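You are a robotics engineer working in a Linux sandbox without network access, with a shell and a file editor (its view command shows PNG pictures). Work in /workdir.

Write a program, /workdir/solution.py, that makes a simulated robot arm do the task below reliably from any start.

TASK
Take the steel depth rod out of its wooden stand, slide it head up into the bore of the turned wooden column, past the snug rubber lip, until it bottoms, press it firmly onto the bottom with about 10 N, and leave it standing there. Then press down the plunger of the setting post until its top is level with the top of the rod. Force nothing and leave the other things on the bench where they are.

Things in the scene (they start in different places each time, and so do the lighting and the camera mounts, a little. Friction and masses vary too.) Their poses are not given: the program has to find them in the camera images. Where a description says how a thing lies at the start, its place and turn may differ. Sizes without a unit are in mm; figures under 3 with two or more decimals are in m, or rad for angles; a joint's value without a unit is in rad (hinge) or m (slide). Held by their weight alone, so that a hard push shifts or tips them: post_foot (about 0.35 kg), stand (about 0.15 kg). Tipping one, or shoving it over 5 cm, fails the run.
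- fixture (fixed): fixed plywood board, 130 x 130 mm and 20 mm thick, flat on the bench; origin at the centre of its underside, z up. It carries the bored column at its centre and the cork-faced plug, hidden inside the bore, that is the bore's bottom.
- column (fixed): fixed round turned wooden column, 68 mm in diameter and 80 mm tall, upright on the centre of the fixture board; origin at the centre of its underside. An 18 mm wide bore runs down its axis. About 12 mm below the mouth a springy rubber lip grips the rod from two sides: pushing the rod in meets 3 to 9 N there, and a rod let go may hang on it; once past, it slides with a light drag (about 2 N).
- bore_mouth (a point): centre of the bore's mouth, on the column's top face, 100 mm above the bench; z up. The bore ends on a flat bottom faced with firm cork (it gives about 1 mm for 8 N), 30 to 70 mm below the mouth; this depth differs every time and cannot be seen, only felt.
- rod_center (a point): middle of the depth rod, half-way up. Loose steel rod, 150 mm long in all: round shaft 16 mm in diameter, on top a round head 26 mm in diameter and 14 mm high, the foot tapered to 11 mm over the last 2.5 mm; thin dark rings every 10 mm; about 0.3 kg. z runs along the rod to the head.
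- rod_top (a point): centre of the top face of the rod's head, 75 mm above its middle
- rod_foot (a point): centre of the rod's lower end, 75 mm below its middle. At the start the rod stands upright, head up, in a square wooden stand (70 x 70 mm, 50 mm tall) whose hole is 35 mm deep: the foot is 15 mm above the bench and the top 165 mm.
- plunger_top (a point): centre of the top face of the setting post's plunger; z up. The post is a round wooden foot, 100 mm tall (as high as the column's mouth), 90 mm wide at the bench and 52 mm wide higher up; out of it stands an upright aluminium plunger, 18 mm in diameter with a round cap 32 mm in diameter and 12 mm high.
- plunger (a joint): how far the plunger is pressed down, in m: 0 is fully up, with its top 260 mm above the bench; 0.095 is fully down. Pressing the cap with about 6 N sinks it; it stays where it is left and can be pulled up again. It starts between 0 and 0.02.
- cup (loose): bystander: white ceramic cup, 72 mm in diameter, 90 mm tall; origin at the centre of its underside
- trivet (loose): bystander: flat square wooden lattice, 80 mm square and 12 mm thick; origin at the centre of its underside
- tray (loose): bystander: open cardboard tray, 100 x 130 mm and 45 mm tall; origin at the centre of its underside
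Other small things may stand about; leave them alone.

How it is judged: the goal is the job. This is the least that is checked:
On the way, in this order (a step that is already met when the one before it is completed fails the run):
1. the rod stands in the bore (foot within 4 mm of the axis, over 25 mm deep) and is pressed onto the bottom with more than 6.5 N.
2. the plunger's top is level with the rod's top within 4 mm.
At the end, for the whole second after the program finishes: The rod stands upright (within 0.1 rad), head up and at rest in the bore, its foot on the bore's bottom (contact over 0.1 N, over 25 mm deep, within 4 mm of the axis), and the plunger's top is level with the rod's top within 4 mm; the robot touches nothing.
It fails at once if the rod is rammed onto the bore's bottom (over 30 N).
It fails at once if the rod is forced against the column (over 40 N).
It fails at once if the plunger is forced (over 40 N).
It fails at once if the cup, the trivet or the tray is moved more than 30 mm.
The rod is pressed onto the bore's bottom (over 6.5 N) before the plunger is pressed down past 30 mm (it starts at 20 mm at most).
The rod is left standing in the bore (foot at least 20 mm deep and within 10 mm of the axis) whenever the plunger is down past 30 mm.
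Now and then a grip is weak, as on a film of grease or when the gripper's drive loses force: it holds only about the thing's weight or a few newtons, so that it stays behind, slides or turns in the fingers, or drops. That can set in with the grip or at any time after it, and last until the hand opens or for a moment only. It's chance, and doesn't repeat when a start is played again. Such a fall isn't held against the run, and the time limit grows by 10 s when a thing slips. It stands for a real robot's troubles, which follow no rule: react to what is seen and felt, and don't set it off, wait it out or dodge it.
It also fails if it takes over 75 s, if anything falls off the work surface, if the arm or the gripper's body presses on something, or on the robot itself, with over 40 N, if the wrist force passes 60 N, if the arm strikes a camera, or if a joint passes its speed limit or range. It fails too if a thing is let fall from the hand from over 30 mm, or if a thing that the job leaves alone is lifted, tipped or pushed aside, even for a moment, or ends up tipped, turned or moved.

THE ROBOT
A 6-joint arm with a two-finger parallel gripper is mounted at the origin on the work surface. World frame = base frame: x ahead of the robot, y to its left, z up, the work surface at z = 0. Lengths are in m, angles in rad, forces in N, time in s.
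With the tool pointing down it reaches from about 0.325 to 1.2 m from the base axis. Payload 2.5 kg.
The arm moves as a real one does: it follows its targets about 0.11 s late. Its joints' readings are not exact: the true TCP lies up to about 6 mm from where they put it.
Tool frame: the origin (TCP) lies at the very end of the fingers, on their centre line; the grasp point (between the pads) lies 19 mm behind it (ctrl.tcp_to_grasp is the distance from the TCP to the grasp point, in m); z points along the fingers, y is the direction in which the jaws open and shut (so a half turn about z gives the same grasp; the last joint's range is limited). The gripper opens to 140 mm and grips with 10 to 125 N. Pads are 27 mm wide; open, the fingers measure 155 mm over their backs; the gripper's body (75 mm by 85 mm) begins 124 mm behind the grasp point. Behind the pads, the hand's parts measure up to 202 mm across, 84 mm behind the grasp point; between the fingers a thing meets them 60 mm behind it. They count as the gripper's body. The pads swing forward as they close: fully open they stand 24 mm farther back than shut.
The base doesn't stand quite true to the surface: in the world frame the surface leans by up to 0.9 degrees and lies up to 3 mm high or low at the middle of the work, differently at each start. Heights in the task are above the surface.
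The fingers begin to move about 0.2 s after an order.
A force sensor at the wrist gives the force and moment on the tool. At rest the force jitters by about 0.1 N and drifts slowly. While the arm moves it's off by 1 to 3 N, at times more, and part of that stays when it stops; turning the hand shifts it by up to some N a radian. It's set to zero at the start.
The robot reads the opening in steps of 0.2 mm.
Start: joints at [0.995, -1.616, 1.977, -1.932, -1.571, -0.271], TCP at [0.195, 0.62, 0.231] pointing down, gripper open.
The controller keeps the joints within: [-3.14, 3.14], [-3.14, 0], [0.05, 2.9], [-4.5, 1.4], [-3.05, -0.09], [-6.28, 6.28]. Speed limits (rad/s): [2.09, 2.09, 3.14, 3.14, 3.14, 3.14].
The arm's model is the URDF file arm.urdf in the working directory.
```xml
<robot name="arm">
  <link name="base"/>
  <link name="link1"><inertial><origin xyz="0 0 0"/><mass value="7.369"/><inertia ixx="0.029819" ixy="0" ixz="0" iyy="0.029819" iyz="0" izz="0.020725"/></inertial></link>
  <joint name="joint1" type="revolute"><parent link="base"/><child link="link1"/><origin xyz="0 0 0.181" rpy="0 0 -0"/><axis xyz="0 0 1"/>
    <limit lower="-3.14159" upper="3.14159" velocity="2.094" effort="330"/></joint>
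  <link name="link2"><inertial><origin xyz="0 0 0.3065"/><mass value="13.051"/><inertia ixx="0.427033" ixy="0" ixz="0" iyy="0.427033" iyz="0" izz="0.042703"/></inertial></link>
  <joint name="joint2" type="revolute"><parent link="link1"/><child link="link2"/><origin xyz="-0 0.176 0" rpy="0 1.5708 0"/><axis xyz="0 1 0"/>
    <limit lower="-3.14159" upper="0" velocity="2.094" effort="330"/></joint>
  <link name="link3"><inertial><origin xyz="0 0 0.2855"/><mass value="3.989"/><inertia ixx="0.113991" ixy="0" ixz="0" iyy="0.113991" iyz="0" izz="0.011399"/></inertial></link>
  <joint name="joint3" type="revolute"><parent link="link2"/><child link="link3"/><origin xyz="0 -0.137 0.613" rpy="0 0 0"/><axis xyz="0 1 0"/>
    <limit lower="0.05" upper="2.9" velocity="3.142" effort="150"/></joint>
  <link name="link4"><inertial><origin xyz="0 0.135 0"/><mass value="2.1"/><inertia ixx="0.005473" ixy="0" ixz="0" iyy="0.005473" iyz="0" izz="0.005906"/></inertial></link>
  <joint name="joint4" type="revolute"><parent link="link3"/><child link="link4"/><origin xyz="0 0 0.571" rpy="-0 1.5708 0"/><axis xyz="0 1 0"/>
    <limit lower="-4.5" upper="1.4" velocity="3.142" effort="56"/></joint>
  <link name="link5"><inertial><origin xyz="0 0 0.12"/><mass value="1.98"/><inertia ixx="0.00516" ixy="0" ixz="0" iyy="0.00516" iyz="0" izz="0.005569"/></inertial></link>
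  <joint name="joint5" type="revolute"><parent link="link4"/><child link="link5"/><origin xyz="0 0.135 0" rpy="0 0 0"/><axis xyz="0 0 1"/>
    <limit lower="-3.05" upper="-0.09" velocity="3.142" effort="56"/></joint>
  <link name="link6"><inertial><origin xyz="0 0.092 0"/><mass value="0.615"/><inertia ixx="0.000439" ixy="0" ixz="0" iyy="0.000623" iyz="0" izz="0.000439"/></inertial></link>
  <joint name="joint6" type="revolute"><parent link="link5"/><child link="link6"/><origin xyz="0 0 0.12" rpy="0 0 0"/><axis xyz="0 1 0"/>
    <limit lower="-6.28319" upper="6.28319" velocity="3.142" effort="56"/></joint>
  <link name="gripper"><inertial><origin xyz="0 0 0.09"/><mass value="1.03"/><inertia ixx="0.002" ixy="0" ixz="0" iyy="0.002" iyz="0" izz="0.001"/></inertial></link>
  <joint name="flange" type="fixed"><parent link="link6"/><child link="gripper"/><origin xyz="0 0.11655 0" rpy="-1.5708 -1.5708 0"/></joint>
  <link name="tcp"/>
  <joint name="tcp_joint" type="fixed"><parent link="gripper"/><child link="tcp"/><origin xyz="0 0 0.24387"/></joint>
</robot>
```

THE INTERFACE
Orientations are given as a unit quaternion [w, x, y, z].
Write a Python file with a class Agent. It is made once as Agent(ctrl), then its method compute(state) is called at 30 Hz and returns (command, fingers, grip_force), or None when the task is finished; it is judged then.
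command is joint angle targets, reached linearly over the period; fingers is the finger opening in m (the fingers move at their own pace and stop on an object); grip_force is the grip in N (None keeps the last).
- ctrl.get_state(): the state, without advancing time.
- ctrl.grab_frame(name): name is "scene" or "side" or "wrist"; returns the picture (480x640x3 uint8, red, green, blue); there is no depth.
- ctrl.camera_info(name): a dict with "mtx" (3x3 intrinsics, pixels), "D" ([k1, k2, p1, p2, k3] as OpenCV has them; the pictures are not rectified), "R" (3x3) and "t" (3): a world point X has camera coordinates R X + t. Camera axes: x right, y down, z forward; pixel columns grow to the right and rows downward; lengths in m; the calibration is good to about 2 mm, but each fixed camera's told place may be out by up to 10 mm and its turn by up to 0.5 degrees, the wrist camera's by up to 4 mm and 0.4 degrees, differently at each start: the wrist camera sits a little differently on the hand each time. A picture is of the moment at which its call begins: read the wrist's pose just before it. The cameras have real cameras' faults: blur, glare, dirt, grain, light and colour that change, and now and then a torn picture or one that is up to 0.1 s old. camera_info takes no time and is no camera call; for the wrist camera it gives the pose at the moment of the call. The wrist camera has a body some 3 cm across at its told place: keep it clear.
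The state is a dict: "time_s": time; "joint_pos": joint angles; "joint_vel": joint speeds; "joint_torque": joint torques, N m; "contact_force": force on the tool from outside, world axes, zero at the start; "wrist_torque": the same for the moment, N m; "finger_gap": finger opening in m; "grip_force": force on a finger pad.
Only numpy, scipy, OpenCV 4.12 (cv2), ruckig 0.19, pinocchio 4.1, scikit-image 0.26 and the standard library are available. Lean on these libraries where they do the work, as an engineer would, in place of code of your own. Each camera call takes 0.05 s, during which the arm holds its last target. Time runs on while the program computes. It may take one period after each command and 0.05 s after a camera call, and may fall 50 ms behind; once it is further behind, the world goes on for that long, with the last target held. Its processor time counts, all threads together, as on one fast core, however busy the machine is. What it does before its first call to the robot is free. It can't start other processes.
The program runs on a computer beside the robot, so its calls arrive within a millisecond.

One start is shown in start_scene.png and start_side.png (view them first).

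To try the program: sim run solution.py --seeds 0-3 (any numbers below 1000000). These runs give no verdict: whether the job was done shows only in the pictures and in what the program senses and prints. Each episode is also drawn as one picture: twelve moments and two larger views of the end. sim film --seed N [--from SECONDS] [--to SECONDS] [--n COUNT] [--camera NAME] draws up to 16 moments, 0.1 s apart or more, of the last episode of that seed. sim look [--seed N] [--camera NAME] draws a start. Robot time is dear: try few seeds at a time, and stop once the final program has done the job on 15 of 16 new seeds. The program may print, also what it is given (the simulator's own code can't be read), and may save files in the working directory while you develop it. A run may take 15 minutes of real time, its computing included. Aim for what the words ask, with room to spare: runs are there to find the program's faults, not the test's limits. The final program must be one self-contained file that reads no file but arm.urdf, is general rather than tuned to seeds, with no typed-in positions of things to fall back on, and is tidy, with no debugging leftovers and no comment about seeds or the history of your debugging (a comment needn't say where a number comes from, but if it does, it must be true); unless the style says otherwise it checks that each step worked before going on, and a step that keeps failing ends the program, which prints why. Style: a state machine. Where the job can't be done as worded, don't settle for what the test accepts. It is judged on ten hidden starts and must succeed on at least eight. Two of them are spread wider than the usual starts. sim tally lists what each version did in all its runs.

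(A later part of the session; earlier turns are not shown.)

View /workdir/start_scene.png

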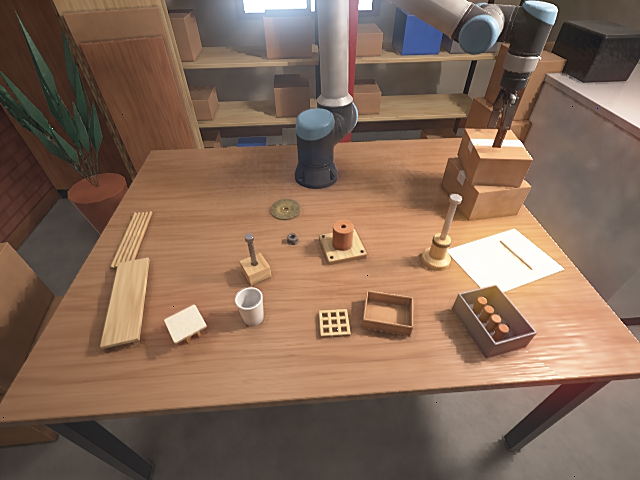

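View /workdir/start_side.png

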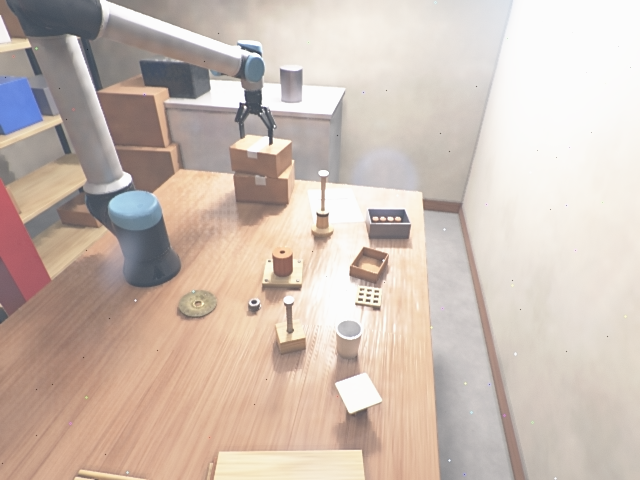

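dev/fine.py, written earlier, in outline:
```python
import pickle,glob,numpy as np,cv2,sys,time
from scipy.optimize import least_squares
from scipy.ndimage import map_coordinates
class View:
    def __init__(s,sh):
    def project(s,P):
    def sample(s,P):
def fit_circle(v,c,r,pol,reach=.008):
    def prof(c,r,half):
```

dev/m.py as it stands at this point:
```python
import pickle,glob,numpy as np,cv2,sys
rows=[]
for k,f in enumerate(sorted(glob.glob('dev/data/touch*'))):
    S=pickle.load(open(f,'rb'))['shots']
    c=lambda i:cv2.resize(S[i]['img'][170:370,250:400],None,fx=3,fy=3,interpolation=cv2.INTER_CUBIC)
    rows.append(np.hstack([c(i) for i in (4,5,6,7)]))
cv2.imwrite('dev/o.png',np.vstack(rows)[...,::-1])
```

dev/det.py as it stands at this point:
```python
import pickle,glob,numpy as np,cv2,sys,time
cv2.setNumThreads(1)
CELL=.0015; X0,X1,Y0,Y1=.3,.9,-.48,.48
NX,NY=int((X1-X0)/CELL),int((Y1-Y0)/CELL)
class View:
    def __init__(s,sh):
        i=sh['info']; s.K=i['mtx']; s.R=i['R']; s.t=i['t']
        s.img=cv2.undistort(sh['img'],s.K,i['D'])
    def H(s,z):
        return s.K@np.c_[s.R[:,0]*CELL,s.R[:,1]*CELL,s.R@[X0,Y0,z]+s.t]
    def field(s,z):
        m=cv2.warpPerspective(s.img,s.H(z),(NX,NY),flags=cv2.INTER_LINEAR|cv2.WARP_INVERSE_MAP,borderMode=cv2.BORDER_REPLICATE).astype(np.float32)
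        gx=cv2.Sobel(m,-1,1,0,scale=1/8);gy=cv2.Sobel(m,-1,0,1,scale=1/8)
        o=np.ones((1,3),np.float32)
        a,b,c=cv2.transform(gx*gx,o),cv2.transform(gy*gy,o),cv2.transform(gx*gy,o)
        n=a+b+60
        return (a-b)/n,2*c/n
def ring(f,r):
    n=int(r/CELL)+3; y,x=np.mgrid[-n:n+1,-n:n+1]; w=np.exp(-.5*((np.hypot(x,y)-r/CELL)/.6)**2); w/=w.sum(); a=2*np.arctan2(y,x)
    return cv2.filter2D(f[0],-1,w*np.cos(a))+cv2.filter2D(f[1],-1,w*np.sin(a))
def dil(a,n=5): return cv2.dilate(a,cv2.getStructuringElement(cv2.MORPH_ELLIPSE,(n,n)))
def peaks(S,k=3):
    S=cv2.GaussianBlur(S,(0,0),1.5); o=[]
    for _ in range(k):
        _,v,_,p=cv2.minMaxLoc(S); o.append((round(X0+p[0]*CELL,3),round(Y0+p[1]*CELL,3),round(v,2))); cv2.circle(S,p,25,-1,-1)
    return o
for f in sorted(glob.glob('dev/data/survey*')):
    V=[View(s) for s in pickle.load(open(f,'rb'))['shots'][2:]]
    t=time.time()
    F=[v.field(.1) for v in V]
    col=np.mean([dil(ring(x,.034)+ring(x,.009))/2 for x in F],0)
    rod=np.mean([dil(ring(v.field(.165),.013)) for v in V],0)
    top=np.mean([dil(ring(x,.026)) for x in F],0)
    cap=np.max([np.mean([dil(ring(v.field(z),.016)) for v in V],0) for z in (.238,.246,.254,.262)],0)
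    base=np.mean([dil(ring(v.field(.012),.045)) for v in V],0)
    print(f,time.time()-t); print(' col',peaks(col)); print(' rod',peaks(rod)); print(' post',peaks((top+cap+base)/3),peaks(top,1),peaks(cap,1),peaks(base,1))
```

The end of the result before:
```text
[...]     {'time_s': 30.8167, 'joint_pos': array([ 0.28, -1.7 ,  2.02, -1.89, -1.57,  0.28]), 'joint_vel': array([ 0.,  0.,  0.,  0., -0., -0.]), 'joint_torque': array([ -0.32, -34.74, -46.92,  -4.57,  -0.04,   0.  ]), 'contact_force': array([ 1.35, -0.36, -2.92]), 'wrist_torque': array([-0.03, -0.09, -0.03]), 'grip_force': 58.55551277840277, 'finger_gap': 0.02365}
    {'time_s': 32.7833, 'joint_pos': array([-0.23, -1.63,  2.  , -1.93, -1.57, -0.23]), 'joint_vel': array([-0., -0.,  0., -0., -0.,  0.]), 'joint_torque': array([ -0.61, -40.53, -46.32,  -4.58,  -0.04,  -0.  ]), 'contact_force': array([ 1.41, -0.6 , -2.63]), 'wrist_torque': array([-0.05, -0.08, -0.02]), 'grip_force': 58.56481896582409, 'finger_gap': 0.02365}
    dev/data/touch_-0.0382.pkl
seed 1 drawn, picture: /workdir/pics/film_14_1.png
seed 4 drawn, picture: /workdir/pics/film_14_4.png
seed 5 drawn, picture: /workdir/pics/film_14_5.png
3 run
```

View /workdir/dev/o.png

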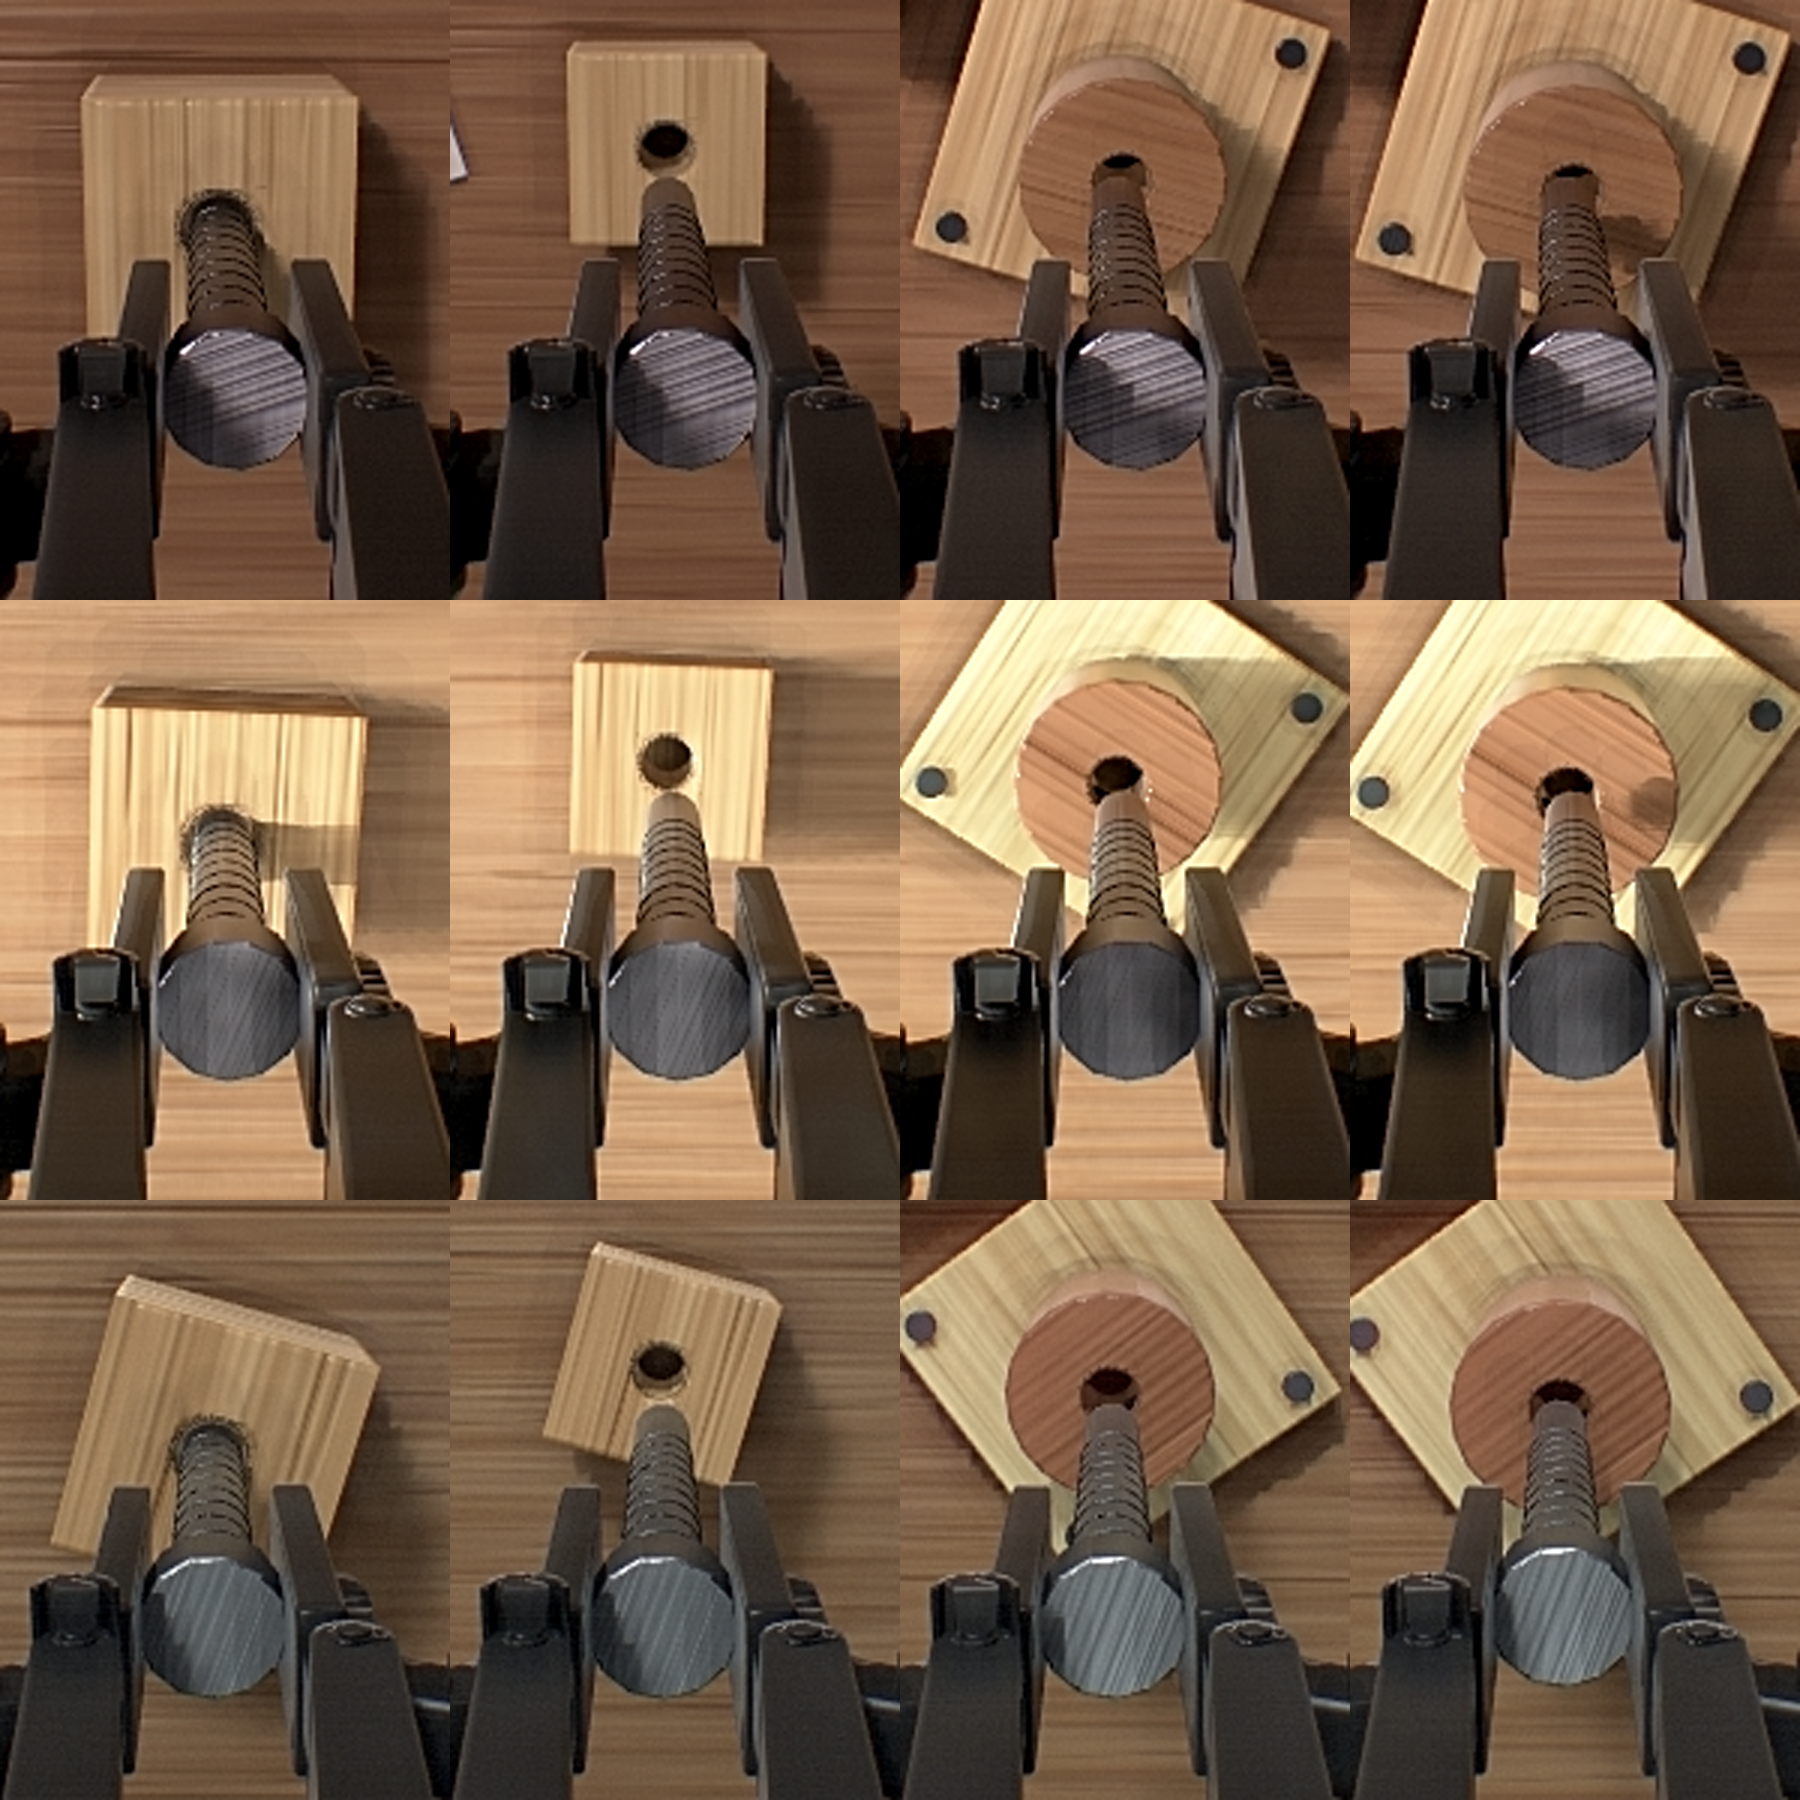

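```bash
cd /workdir; cat > dev/m.py <<'E'
import sys; sys.path.insert(0,'dev')
from fine import *
rows=[]
for k,f in enumerate(sorted(glob.glob('dev/data/touch*'))):
    D=pickle.load(open(f,'rb')); S=D['shots']; L=D['log']
    if k==0:
        i=np.argmax(L[:,9]>4); print(np.c_[L[:,0],L[:,[3,6]]*1e3,L[:,7:10]][i-25:i+12]); 
        i=np.argmax(L[:,0]>28.5); print(np.c_[L[:,0],L[:,[3,6]]*1e3,L[:,7:10],L[:,13]*1e3,L[:,14]][i:i+70:2])
    for j in (3,4,5,7):
        v=View(S[j]); T=v.T; g=T[:3,3]+T[:3,:3]@[0,0,-.035]
        c,r,q=fit_circle(v,g,.0123,0,.008); print(j,T[:3,:3].T@(c-T[:3,3])*1e3,r*1e3,q)
        l=np.arange(0,.165,.00025); a=np.linspace(-1.4,1.4,60)
        P=c+np.stack(np.broadcast_arrays(.008*np.cos(a)[None],.008*np.sin(a)[None],-l[:,None]),-1)
        im=np.clip(v.sample(P)*1.5,0,255).astype(np.uint8); im[::40,:8]=255; rows.append(cv2.resize(im,(120,660)))
cv2.imwrite('dev/o.png',np.hstack(rows)[...,::-1])
E
python3 dev/m.py
```

View /workdir/dev/o.png

```text
[[ 6.37  4.8   5.41  1.42 -0.3  -0.09]
 [ 6.4   4.6   5.21  1.39 -0.43 -0.08]
 [ 6.43  4.4   5.01  1.41 -0.34 -0.12]
 [ 6.47  4.2   4.81  1.47 -0.63 -0.11]
 [ 6.5   4.    4.61  1.67 -0.48  0.01]
 [ 6.53  3.8   4.41  1.52 -0.37 -0.25]
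 [ 6.57  3.6   4.21  1.53 -0.45  0.  ]
 [ 6.6   3.4   4.01  1.39 -0.34 -0.07]
 [ 6.63  3.2   3.81  1.5  -0.33  0.04]
 [ 6.67  3.    3.61  1.75 -0.34  0.13]
 [ 6.7   2.8   3.41  1.4  -0.25  0.37]
 [ 6.73  2.6   3.21  1.25 -0.72  0.28]
 [ 6.77  2.4   3.01  1.1  -0.69 -0.01]
 [ 6.8   2.2   2.81  1.17 -0.61 -0.01]
 [ 6.83  2.    2.61  1.52 -0.7  -0.05]
 [ 6.87  1.8   2.41  1.4  -0.24 -0.3 ]
 [ 6.9   1.6   2.21  1.33 -0.36 -0.18]
 [ 6.93  1.4   2.01  1.42 -0.53 -0.21]
 [ 6.97  1.2   1.81  1.28 -0.46 -0.18]
 [ 7.    1.    1.61  1.57 -0.36 -0.01]
 [ 7.03  0.8   1.41  1.4  -0.53 -0.17]
 [ 7.07  0.6   1.21  1.21 -0.48 -0.01]
 [ 7.1   0.4   1.01  1.32 -0.55  0.03]
 [ 7.13  0.2   0.81  1.01 -0.69  0.08]
 [ 7.17  0.    0.62  0.87 -0.33  0.3 ]
 [ 7.2  -0.2   0.4   0.44  0.42  4.09]
 [ 7.23 -0.2   0.33 -5.45  3.55 16.99]
 [ 7.27 -0.2   0.3  -7.47  5.15 21.97]
 [ 7.3  -0.2   0.3  -8.5   5.76 23.43]
 [ 7.33 -0.2   0.3  -8.79  5.97 23.37]
 [ 7.37 -0.2   0.3  -8.54  5.8  23.02]
 [ 7.4  -0.2   0.3  -8.66  5.86 23.26]
 [ 7.43 -0.2   0.3  -8.6   5.68 22.91]
 [ 7.47 -0.2   0.3  -8.67  5.66 22.66]
 [ 7.5  -0.2   0.31 -8.49  5.63 22.67]
 [ 7.53 -0.07  0.3  -8.48  5.74 22.54]
 [ 7.57  0.78  0.32 -7.9   5.2  20.86]]
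[[ 28.52 130.   137.87   0.67   0.05  -3.1   59.98   0.  ]
 [ 28.58 130.   131.75   0.82  -0.39  -1.79  59.98   0.  ]
 [ 28.65 130.   130.1    0.83  -0.48  -0.61  59.98   0.  ]
 [ 28.72 130.   129.9    1.31  -0.55  -0.16  59.98   0.  ]
 [ 28.78 130.   129.94   1.12  -0.48   0.15  59.98   0.  ]
 [ 28.9  130.   129.98   1.12  -0.65   0.03  59.98   0.  ]
 [ 28.97 130.   130.     1.29  -0.43   0.12  59.98   0.  ]
 [ 29.03 130.   130.     1.25  -0.52   0.27  59.98   0.  ]
 [ 29.1  130.   129.99   1.31  -0.46  -0.2   53.96   0.  ]
 [ 29.17 130.   129.99   1.24  -0.52   0.05  37.62   0.  ]
 [ 29.23 130.   130.09   2.02   0.06   3.39  23.65  58.37]
 [ 29.3  130.   130.2    1.12  -0.25   2.42  23.65  58.48]
 [ 29.37 130.   130.2    1.32   0.07   2.37  23.65  58.48]
 [ 29.43 130.   130.21   1.22  -0.11   2.34  23.65  58.48]
 [ 29.5  130.   130.21   1.32  -0.26   2.18  23.65  58.48]
 [ 29.57 130.   130.2    1.21  -0.22   2.36  23.65  58.48]
 [ 29.63 130.   130.21   1.23  -0.18   2.31  23.65  58.48]
 [ 29.7  130.   130.2    1.14  -0.02   2.27  23.65  58.48]
 [ 29.77 130.   130.2    1.21  -0.14   2.05  23.65  58.48]
 [ 29.83 130.   130.21   1.11  -0.24   2.25  23.65  58.48]
 [ 29.95 130.19 130.21   1.26  -0.25   2.35  23.65  58.48]
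 [ 30.02 134.26 130.34   1.41  -0.3   -3.05  23.65  58.5 ]
 [ 30.08 146.19 132.43   1.22   0.01  -4.65  23.65  58.49]
 [ 30.15 165.81 140.4    1.45  -0.65  -6.33  23.65  58.5 ]
 [ 30.22 190.   155.77   0.45   0.7   -4.87  23.65  58.5 ]
 [ 30.28 214.19 177.12   1.67  -0.46  -2.6   23.65  58.5 ]
 [ 30.35 233.81 200.85   1.13   0.37  -1.44  23.65  58.51]
 [ 30.42 245.74 222.55   0.62  -0.05   0.02  23.65  58.54]
 [ 30.48 249.81 238.43   1.14  -0.94   0.64  23.65  58.55]
 [ 30.55 250.   246.83   1.76  -0.26   0.54  23.65  58.55]
 [ 30.62 250.   249.46   1.59  -0.41  -1.59  23.65  58.56]
 [ 30.68 250.   249.84   1.33  -0.37  -2.42  23.65  58.56]
 [ 30.75 250.   249.8    1.52  -0.49  -2.73  23.65  58.56]
 [ 30.82 250.   249.76   1.35  -0.36  -2.92  23.65  58.56]
 [ 30.93 250.   249.73   1.18  -0.42  -2.95  23.65  58.56]]
3 [ -0.98   0.85 -35.  ] 12.399904078170659 0.7638888888888888
4 [ -0.85   0.58 -35.  ] 12.689987991654782 0.6527777777777778
5 [ -0.83   0.54 -35.  ] 12.71885741486949 0.6111111111111112
7 [ -1.17   0.86 -35.  ] 12.632256851203248 0.6388888888888888
3 [ -3.38   0.21 -35.  ] 12.691027231509393 0.7777777777777778
4 [ -3.19  -0.29 -35.  ] 12.69230200924162 0.6527777777777778
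5 [ -3.15  -0.29 -35.  ] 12.694147156598353 0.6666666666666666
7 [ -2.93  -0.2  -35.  ] 12.816981169728919 0.6666666666666666
3 [ -6.36  -2.83 -35.  ] 12.588769612088816 0.6666666666666666
4 [ -6.11  -3.31 -35.  ] 12.874838234971005 0.5416666666666666
5 [ -6.23  -3.23 -35.  ] 12.974118393929457 0.3888888888888889
7 [ -4.04  -3.21 -35.  ] 12.47845953495009 0.5833333333333334
```

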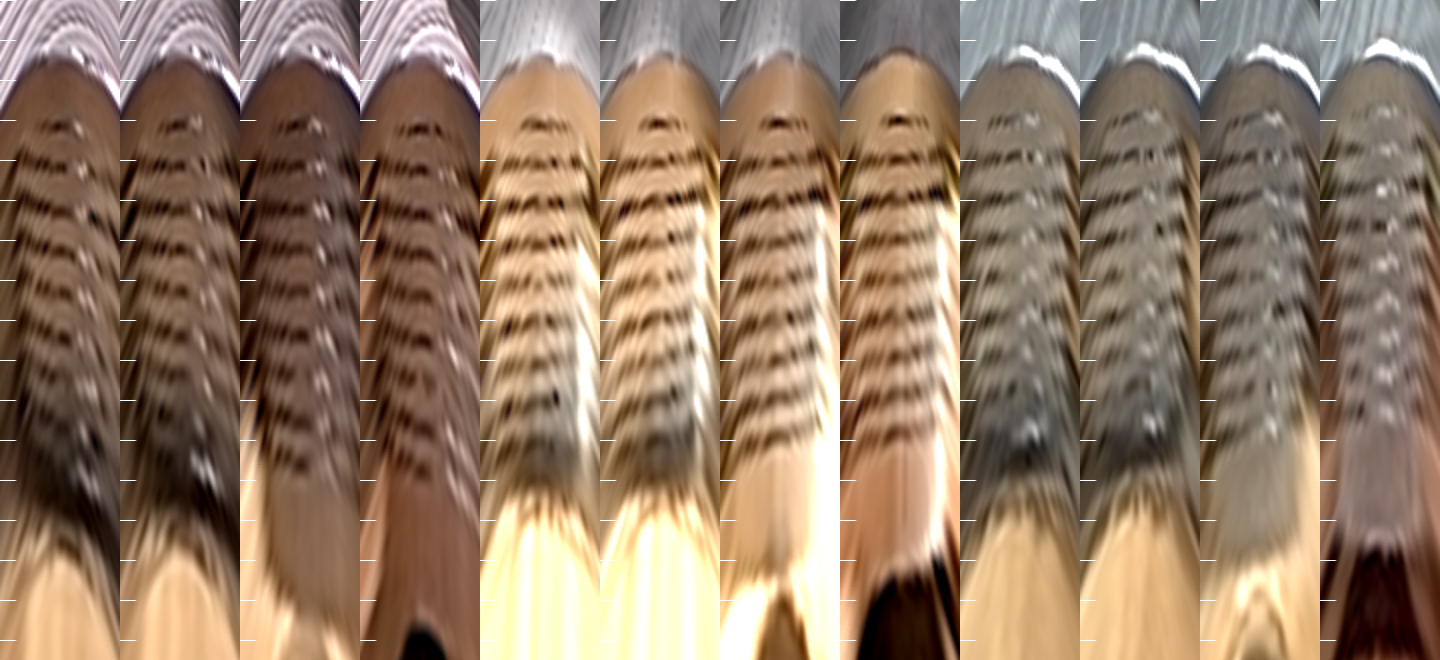

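```bash
cd /workdir; cat > solution.py <<'E'
"""Seat the depth rod in the column's bore, then set the plunger level with its top.

Everything is found with the wrist camera by its known shape; depths and heights
that matter are felt. Each state of the machine is a generator that yields once
per control period and returns the next state.
"""
from collections import Counter

import cv2
import numpy as np
import pinocchio as pin
import ruckig
from scipy.optimize import differential_evolution

cv2.setNumThreads(1)

DT = 1 / 30
UP = np.array([0.0, 0.0, 1.0])
JOINT_LOW = np.array([-3.14, -3.14, 0.05, -4.5, -3.05, -6.28])
JOINT_HIGH = np.array([3.14, 0.0, 2.9, 1.4, -0.09, 6.28])
JOINT_SPEED = np.array([2.09, 2.09, 3.14, 3.14, 3.14, 3.14])

# Shapes of the things (m).
MOUTH_Z, COLUMN_R, BORE_R = 0.100, 0.034, 0.009
BORE_MIN, BORE_MAX = 0.030, 0.070
ROD_LENGTH, SHAFT_R, HEAD_R, HEAD_H = 0.150, 0.008, 0.013, 0.014
HEAD_FACE_R = 0.0125                     # the head's top face, inside its chamfer
RINGS = np.arange(0.030, 0.111, 0.010)   # dark rings, from the rod's top
STAND_HALF, STAND_Z, STANDING_TOP_Z = 0.035, 0.050, 0.165
SHOULDER_R, FLANGE_R, FLANGE_Z = 0.026, 0.045, 0.012
SHOULDER_EDGE_DROP = 0.0028              # the post's visible rim lies this far below its top
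CAP_FACE_R, CAP_RISE = 0.0155, 0.150     # the cap starts within 10 mm of this over the shoulder

# Hand and motion.
TRAVEL_Z = 0.31          # the fingertips clear the plunger
CARRY_Z = 0.145          # the rod's foot clears the low things on the bench
OPEN_GAP, GRIP_FORCE = 0.055, 45.0
GRIP_DEPTH = 0.035       # the rod's top lies this far behind the fingertips
PRESS_FORCE, DRAG = 10.0, 2.0
BUMP_FORCE = 25.0
MAX_VISITS = 5

# Survey: hand positions, bench area searched (x0, y0, x1, y1), outline of the shut fingers (px).
SURVEYS = [[(0.55, 0.22, 0.45), (0.62, 0.0, 0.45), (0.55, -0.22, 0.45)],
           [(0.68, -0.30, 0.45), (0.45, -0.15, 0.45), (0.45, 0.15, 0.45), (0.68, 0.30, 0.45)]]
BENCH = (0.28, -0.52, 0.90, 0.52)
FINGER_OUTLINE = np.array([(298, 245), (352, 245), (362, 285), (415, 298), (640, 460),
                           (640, 480), (0, 480), (0, 470), (245, 298), (285, 278)])


class Abort(Exception):
    """The job cannot go on; the message says why."""


def pose(position, yaw=0.0, pitch=0.0):
    """Frame with z down and x along `yaw`, then pitched about its own y."""
    c, s = np.cos(yaw), np.sin(yaw)
    rotation = np.array([[c, s, 0], [s, -c, 0], [0, 0, -1]]) @ pin.rpy.rpyToMatrix(0, pitch, 0)
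    return pin.SE3(rotation, np.array(position, float))


def at_height(point, z):
    return np.array([point[0], point[1], z])


def shifted(frame, offset):
    return pin.SE3(frame.rotation, frame.translation + offset)


def unit(v):
    return v / np.linalg.norm(v, axis=-1, keepdims=True)


def flat_distance(a, b):
    return np.hypot(a[0] - b[0], a[1] - b[1])


# ---------------------------------------------------------------- vision

class View:
    """An undistorted wrist picture with the poses of the camera and the hand."""

    def __init__(self, image, info, hand, mount_shift):
        self.K, self.R, self.hand = np.array(info["mtx"]), np.array(info["R"]), hand
        self.eye = -self.R.T @ info["t"] + hand.rotation @ mount_shift
        self.image = cv2.undistort(image, self.K, np.array(info["D"])).astype(np.float32)

    def project(self, points):
        h = (points - self.eye) @ (self.K @ self.R).T
        return h[..., :2] / h[..., 2:]

    def sample(self, points, interpolation=cv2.INTER_LINEAR):
        """Colours at a 2-D array of world points."""
        return cv2.remap(self.image, self.project(points).astype(np.float32), None,
                         interpolation, borderMode=cv2.BORDER_REPLICATE)

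    def pixel_size(self, point):
        return np.linalg.norm(point - self.eye) / self.K[0, 0]


class Plan:
    """A rectangle of the bench, onto which views are rectified at a chosen height."""
    CELL = 0.0015

    def __init__(self, area):
        self.origin = np.array(area[:2])
        self.size = tuple(int(n) for n in (np.array(area[2:]) - self.origin) / self.CELL)

    def warp(self, view, image, z, border):
        columns = np.c_[np.eye(3)[:, :2] * self.CELL, at_height(self.origin, z) - view.eye]
        return cv2.warpPerspective(image, view.K @ view.R @ columns, self.size, borderMode=border,
                                   flags=cv2.INTER_LINEAR | cv2.WARP_INVERSE_MAP)

    def edges(self, view, z):
        """Edge direction as a doubled-angle unit vector that fades where contrast is low."""
        image = self.warp(view, view.image, z, cv2.BORDER_REPLICATE)
        gx, gy = cv2.Sobel(image, -1, 1, 0, scale=1 / 8), cv2.Sobel(image, -1, 0, 1, scale=1 / 8)
        xx, yy, xy = (cv2.transform(g, np.ones((1, 3))) for g in (gx * gx, gy * gy, gx * gy))
        energy = xx + yy + 60
        return (xx - yy) / energy, 2 * xy / energy

    def visible(self, view, z):
        mask = cv2.fillPoly(np.ones(view.image.shape[:2], np.float32), [FINGER_OUTLINE], 0)
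        return self.warp(view, mask, z, cv2.BORDER_CONSTANT)

    def match(self, views, z, outlines):
        """For each outline, how well it fits at each cell at height z, over all views (0..1)."""
        totals, seen = [0] * len(outlines), 0.3
        slack = cv2.getStructuringElement(cv2.MORPH_ELLIPSE, (5, 5))
        for view in views:
            cos2, sin2 = self.edges(view, z)
            visible = self.visible(view, z)
            seen = seen + visible
            for i, (k_cos, k_sin) in enumerate(outlines):
                fit = cv2.filter2D(cos2, -1, k_cos) + cv2.filter2D(sin2, -1, k_sin)
                totals[i] = totals[i] + visible * cv2.dilate(fit, slack)
        return [np.maximum(total / seen, 0) for total in totals]

    def peaks(self, score, count):
        """The best (score, xy) spots, at least 30 mm apart."""
        score, found = cv2.GaussianBlur(score, (0, 0), 1.5), []
        for _ in range(count):
            _, value, _, cell = cv2.minMaxLoc(score)
            found.append((value, self.origin + np.array(cell) * self.CELL))
            cv2.circle(score, cell, int(0.03 / self.CELL), 0, -1)
        return found

    @classmethod
    def _grid(cls, reach):
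        n = int(reach / cls.CELL) + 3
        y, x = np.mgrid[-n:n + 1, -n:n + 1] * cls.CELL
        return x, y

    @classmethod
    def _kernels(cls, distance, normal):
        weight = np.exp(-0.5 * (distance / (0.6 * cls.CELL)) ** 2)
        weight /= weight.sum()
        return weight * np.cos(2 * normal), weight * np.sin(2 * normal)

    @classmethod
    def circle(cls, radius):
        x, y = cls._grid(radius)
        return cls._kernels(np.hypot(x, y) - radius, np.arctan2(y, x))

    @classmethod
    def square(cls, half, angle):
        x, y = cls._grid(1.42 * half)
        u = abs(x * np.cos(angle) + y * np.sin(angle))
        v = abs(y * np.cos(angle) - x * np.sin(angle))
        return cls._kernels(np.maximum(u, v) - half, angle + (v > u) * np.pi / 2)


def find_things(views):
    """Rough (score, xy) of the column, the post and the standing rod."""
    plan = Plan(BENCH)
    rim, bore, shoulder = plan.match(views, MOUTH_Z,
                                     [Plan.circle(r) for r in (COLUMN_R, BORE_R, SHOULDER_R)])
    flange, = plan.match(views, FLANGE_Z, [Plan.circle(FLANGE_R)])
    head, = plan.match(views, STANDING_TOP_Z, [Plan.circle(HEAD_R)])
    squares = [Plan.square(STAND_HALF, a) for a in np.radians(np.arange(0, 90, 5))]
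    rods = []
    for score, xy in plan.peaks(head, 6):
        fits = np.array(Plan(np.r_[xy - 0.06, xy + 0.06]).match(views, STAND_Z, squares))
        middle = fits.shape[1] // 2
        rods.append((np.sqrt(score * fits[:, middle - 2:middle + 3, middle - 2:middle + 3].max()), xy))
    return {"column": plan.peaks(np.sqrt(rim * bore), 1)[0],
            "post": plan.peaks(np.sqrt(shoulder * flange), 1)[0],
            "rod": max(rods, key=lambda rod: rod[0])}


def fit_circle(view, guess, radius, polarity=0, reach=0.010):
    """Centre of a level circle in the plane of `guess`, and the share of its rim that was seen.

    polarity is +1 for a rim that is brighter outside, -1 for darker, 0 for either.
    """
    px = view.pixel_size(guess)
    step = px / 4
    angles = np.linspace(0, 2 * np.pi, 72, endpoint=False)
    spokes = np.c_[np.cos(angles), np.sin(angles), 0 * angles]
    design = spokes + UP        # change of the rim along each spoke for a change of (x, y, radius)
    rows = np.arange(len(angles))
    centre, size = np.array(guess, float), radius

    def contrast(half):
        offsets = np.arange(-int(half / step) - 2, int(half / step) + 3) * step
        colours = view.sample(centre + spokes[:, None] * np.maximum(size + offsets, 0)[:, None],
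                              cv2.INTER_CUBIC)
        change = colours[:, 4:] - colours[:, :-4]
        if polarity:
            return offsets[2:-2], np.maximum(polarity * change[..., 1], 0)
        return offsets[2:-2], np.sqrt((change ** 2).mean(2))

    for span in (reach, 2 * px):
        offsets, edge = contrast(1.5 * span + px)
        moves = np.arange(-span, span, px / 2)
        trials = np.array(np.meshgrid(moves, moves, [-0.6 * px, 0, 0.6 * px])).reshape(3, -1).T
        index = np.clip(np.rint((trials @ design.T - offsets[0]) / step).astype(int), 0, len(offsets) - 1)
        best = trials[(edge / (edge + 15))[rows, index].mean(1).argmax()]
        centre[:2] += best[:2]
    size += best[2]

    for _ in range(3):
        offsets, edge = contrast(1.6 * px)
        peak = edge.argmax(1)
        k = np.clip(peak, 1, len(offsets) - 2)
        before, top, after = edge[rows, k - 1], edge[rows, k], edge[rows, k + 1]
        valid = (k == peak) & (top > 4)
        error = offsets[k] + step / 2 * (before - after) / np.minimum(before - 2 * top + after, -1e-6)
        change = np.zeros(3)
        for _ in range(6):
            residual = error - design @ change
            weight = valid * np.sqrt(top / (top + 15) / (1 + (residual / (0.3 * px)) ** 2))
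            change = np.linalg.lstsq(design * weight[:, None], error * weight, rcond=None)[0]
        centre[:2] += change[:2]
        size += change[2]
    if abs(size - radius) > 0.0008 + 0.04 * radius:
        return centre, 0.0
    return centre, np.mean(valid & (abs(residual) < 0.5 * px))


def locate_circle(views, guess, radius, polarity=0, reach=0.010):
    """Centre of a level circle in space from two views, or None if they don't both show it."""
    fits = [fit_circle(view, guess, radius, polarity, reach) for view in views]
    rays = [unit(centre - view.eye) for view, (centre, _) in zip(views, fits)]
    across = [np.eye(3) - np.outer(ray, ray) for ray in rays]
    point = np.linalg.solve(sum(across), sum(a @ view.eye for a, view in zip(across, views)))
    miss = np.linalg.norm(across[0] @ (point - views[0].eye))
    if miss > 0.002 or min(quality for _, quality in fits) < 0.45:
        return None
    return point


class RodModel:
    """Scores rod poses against a picture by the rod's outline and its dark rings.

    Model points are (distance from the top, toward the camera, sideways).
    """

    def __init__(self):
        def arc(along, radius, angles):
            return np.c_[np.full(len(angles), along), radius * np.cos(angles), radius * np.sin(angles)]

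        def rim(along, radius, angles, facing):
            return arc(along, radius, angles), arc(facing, 1, angles)

        def sides(alongs, radius):
            side = np.tile([1.0, -1.0], len(alongs))
            return np.c_[np.repeat(alongs, 2), 0 * side, radius * side], np.c_[0 * side, 0 * side, side]

        front = np.linspace(-1.1, 1.1, 9)
        parts = [rim(0.0, HEAD_FACE_R, np.linspace(0, 2 * np.pi, 32, endpoint=False), 0),
                 rim(HEAD_H, HEAD_R, front, 1),
                 rim(ROD_LENGTH - 0.0025, SHAFT_R, front, 1),
                 sides(np.linspace(0.035, 0.145, 16), SHAFT_R)]
        self.edge, self.outward = (np.vstack(p) for p in zip(*parts))
        self.rings = np.vstack([arc(along, SHAFT_R, front[::2]) for along in RINGS])

    def score(self, view, tops, axes):
        """Fit (0..1) of rods with the given top centres and top-to-foot directions."""
        side = unit(np.cross(axes, view.eye - tops))
        frames = np.stack([axes, np.cross(side, axes), side], 1)

        def colours(points):
            return view.sample(tops[:, None] + points @ frames)

        step = 0.8 * view.pixel_size(tops.mean(0)) * self.outward
        edge = np.sqrt(((colours(self.edge + step) - colours(self.edge - step)) ** 2).mean(2))
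        gap = np.array([0.004, 0, 0])
        ring = (colours(self.rings + gap) + colours(self.rings - gap)) / 2 - colours(self.rings)
        ring = ring[..., 1]
        return 0.6 * (edge / (edge + 20)).mean(1) + 0.4 * (ring / (abs(ring) + 8)).mean(1)


ROD = RodModel()


def maximise(score, bounds):
    """Best parameters within the bounds for a vectorised score, and that score."""
    result = differential_evolution(lambda x: -score(*x), bounds, popsize=20, maxiter=45, tol=0.002,
                                    x0=np.zeros(len(bounds)), strategy="randtobest1bin",
                                    recombination=0.9, vectorized=True, updating="deferred",
                                    polish=False, seed=0)
    return result.x, -result.fun


def fit_gripped_rod(view, grip, pitch, below_top, slide=(-0.003, 0.003), turn=0.03):
    """Rod between the pads: (foot in the tool frame, pitch, slide toward the foot, score).

    It was gripped at the tool point `grip`, `below_top` under its top, pitched by `pitch`;
    since then it may have slid along its axis within `slide` and turned by up to `turn`.
    """
    def in_tool(along, across, side, d_pitch, roll):
        axes = np.stack([np.sin(pitch + d_pitch), roll, np.cos(pitch + d_pitch)], -1)
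        centres = grip + np.stack([across * np.cos(pitch), side, -across * np.sin(pitch)], -1)
        return centres + (along - below_top)[..., None] * axes, axes

    def score(*x):
        tops, axes = in_tool(*x)
        R = view.hand.rotation
        return ROD.score(view, tops @ R.T + view.hand.translation, axes @ R.T) - 0.01 * (x[1] / 0.003) ** 2

    x, quality = maximise(score, [slide, (-0.004, 0.004), (-0.002, 0.002), (-turn, turn), (-0.02, 0.02)])
    top, axis = in_tool(*x)
    return top + ROD_LENGTH * axis, pitch + x[3], x[0], quality
E
cat > dev/t.py <<'E'
import sys,pickle,glob,time; sys.path.insert(0,'.')
from solution import *
np.set_printoptions(precision=2,suppress=True)
def V(s,d=(0,0,0)): return View(s['img'],s['info'],pin.SE3(s['T']),np.array(d,float))
for f in sorted(glob.glob('dev/data/survey*'))+sorted(glob.glob('dev/data/close*')):
    S=[s for s in pickle.load(open(f,'rb'))['shots'] if s['name']=='wrist'][:3]; t=time.time()
    print(f,{k:(round(float(a),2),b*1e3) for k,(a,b) in find_things([V(s) for s in S]).items()},round(time.time()-t,2))
for k,d in (('-0.0830',(5.64,3.22,0)),('-0.0636',(2.69,.21,0)),('-0.0382',(.61,-1,0))):
    S=pickle.load(open('dev/data/touch_%s.pkl'%k,'rb'))['shots']
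    for j in (2,4,5,6,7):
        v=V(S[j],np.array(d)/1e3)
        for kw in (dict(slide=(-.012,.012)),dict(slide=(-.03,.04),turn=.3)):
            t=time.time(); f,p,s,q=fit_gripped_rod(v,np.array([0,0,-.028]),0,.007,**kw); print(k,j,f*1e3,'%.2f deg %.1f mm q %.2f t %.2f'%(np.degrees(p),s*1e3,q,time.time()-t),end=' | ')
        print()
E
OMP_NUM_THREADS=1 python3 dev/t.py
```

```text
dev/data/survey_-0.0278.pkl {'column': (0.68, array([521.5,  59. ])), 'post': (0.56, array([ 571., -163.])), 'rod': (0.69, array([634., 221.]))} 1.01
dev/data/survey_-0.0354.pkl {'column': (0.58, array([518.5,  54.5])), 'post': (0.57, array([ 514., -178.])), 'rod': (0.63, array([469., 347.]))} 0.99
dev/data/survey_-0.0382.pkl {'column': (0.63, array([638.5,  26. ])), 'post': (0.57, array([ 670., -232.])), 'rod': (0.54, array([512.5, 327.5]))} 1.02
dev/data/survey_-0.0483.pkl {'column': (0.48, array([496.,   2.])), 'post': (0.57, array([ 541. , -194.5])), 'rod': (0.54, array([560.5, 234.5]))} 0.97
dev/data/survey_-0.0636.pkl {'column': (0.63, array([646., -73.])), 'post': (0.53, array([632.5, 215. ])), 'rod': (0.58, array([ 526., -277.]))} 1.03
dev/data/survey_-0.0830.pkl {'column': (0.59, array([611.5,  66.5])), 'post': (0.51, array([650.5, 254. ])), 'rod': (0.49, array([ 446.5, -328. ]))} 1.0
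dev/data/close_-0.0382.pkl {'column': (0.62, array([638.5,  26. ])), 'post': (0.56, array([ 670., -232.])), 'rod': (0.52, array([512.5, 327.5]))} 0.99
dev/data/close_-0.0636.pkl {'column': (0.62, array([646., -73.])), 'post': (0.53, array([632.5, 215. ])), 'rod': (0.59, array([ 526., -277.]))} 0.98
dev/data/close_-0.0830.pkl {'column': (0.61, array([611.5,  66.5])), 'post': (0.5, array([650.5, 254. ])), 'rod': (0.52, array([ 446.5, -325. ]))} 1.08
-0.0830 2 [  4.11   0.78 125.89] 0.96 deg 10.9 mm q 0.26 t 0.10 | -0.0830 2 [  5.99   0.19 122.6 ] 2.42 deg 7.7 mm q 0.28 t 0.09 | 
-0.0830 4 [ -1.7    1.51 110.78] -1.21 deg -4.2 mm q 0.45 t 0.09 | -0.0830 4 [ -1.67   1.51 110.85] -1.19 deg -4.1 mm q 0.45 t 0.08 | 
-0.0830 5 [ -0.76   1.19 111.61] -0.41 deg -3.4 mm q 0.51 t 0.08 | -0.0830 5 [ -0.84   1.21 111.95] -0.40 deg -3.0 mm q 0.51 t 0.09 | 
-0.0830 6 [ -1.22   1.11 114.76] -0.25 deg -0.2 mm q 0.46 t 0.08 | -0.0830 6 [  0.06   0.77 108.99] -0.47 deg -6.0 mm q 0.44 t 0.09 | 
-0.0830 7 [ -3.79   0.94 125.49] -0.21 deg 10.5 mm q 0.45 t 0.08 | -0.0830 7 [ -3.95   0.91 125.57] -0.33 deg 10.6 mm q 0.45 t 0.08 | 
-0.0636 2 [  3.09   0.45 124.28] 1.24 deg 9.3 mm q 0.25 t 0.08 | -0.0636 2 [ 31.62  -2.32 151.38] 9.68 deg 39.0 mm q 0.31 t 0.09 | 
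-0.0636 4 [  0.49   1.06 110.01] -0.41 deg -5.0 mm q 0.63 t 0.09 | -0.0636 4 [  0.64   1.09 109.37] -0.45 deg -5.6 mm q 0.63 t 0.09 | 
-0.0636 5 [  0.14   1.06 110.77] -0.45 deg -4.2 mm q 0.65 t 0.08 | -0.0636 5 [  0.38   1.06 109.09] -0.66 deg -5.9 mm q 0.65 t 0.09 | 
-0.0636 6 [  0.47   0.87 109.89] -0.43 deg -5.1 mm q 0.67 t 0.07 | -0.0636 6 [  0.36   1.03 110.  ] -0.56 deg -5.0 mm q 0.66 t 0.08 | 
-0.0636 7 [  0.31   0.96 110.39] -0.45 deg -4.6 mm q 0.67 t 0.07 | -0.0636 7 [  0.27   1.01 110.63] -0.44 deg -4.4 mm q 0.67 t 0.09 | 
-0.0382 2 [  6.06  -1.26 113.94] 1.07 deg -1.0 mm q 0.27 t 0.09 | -0.0382 2 [ 17.8   -2.06 150.53] 5.81 deg 36.4 mm q 0.30 t 0.08 | 
-0.0382 4 [  2.31  -1.78 108.12] -0.04 deg -6.9 mm q 0.51 t 0.08 | -0.0382 4 [  2.09  -1.81 108.68] -0.09 deg -6.3 mm q 0.50 t 0.08 | 
-0.0382 5 [  2.43  -2.17 109.33] 0.32 deg -5.7 mm q 0.54 t 0.08 | -0.0382 5 [  2.69  -2.17 108.04] 0.25 deg -7.0 mm q 0.54 t 0.09 | 
-0.0382 6 [  2.5   -1.8  110.67] 0.56 deg -4.3 mm q 0.56 t 0.08 | -0.0382 6 [  2.53  -1.9  110.16] 0.49 deg -4.8 mm q 0.55 t 0.09 | 
-0.0382 7 [  2.24  -1.86 111.37] 0.53 deg -3.6 mm q 0.52 t 0.07 | -0.0382 7 [  2.33  -1.81 111.69] 0.63 deg -3.3 mm q 0.52 t 0.08 |
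```

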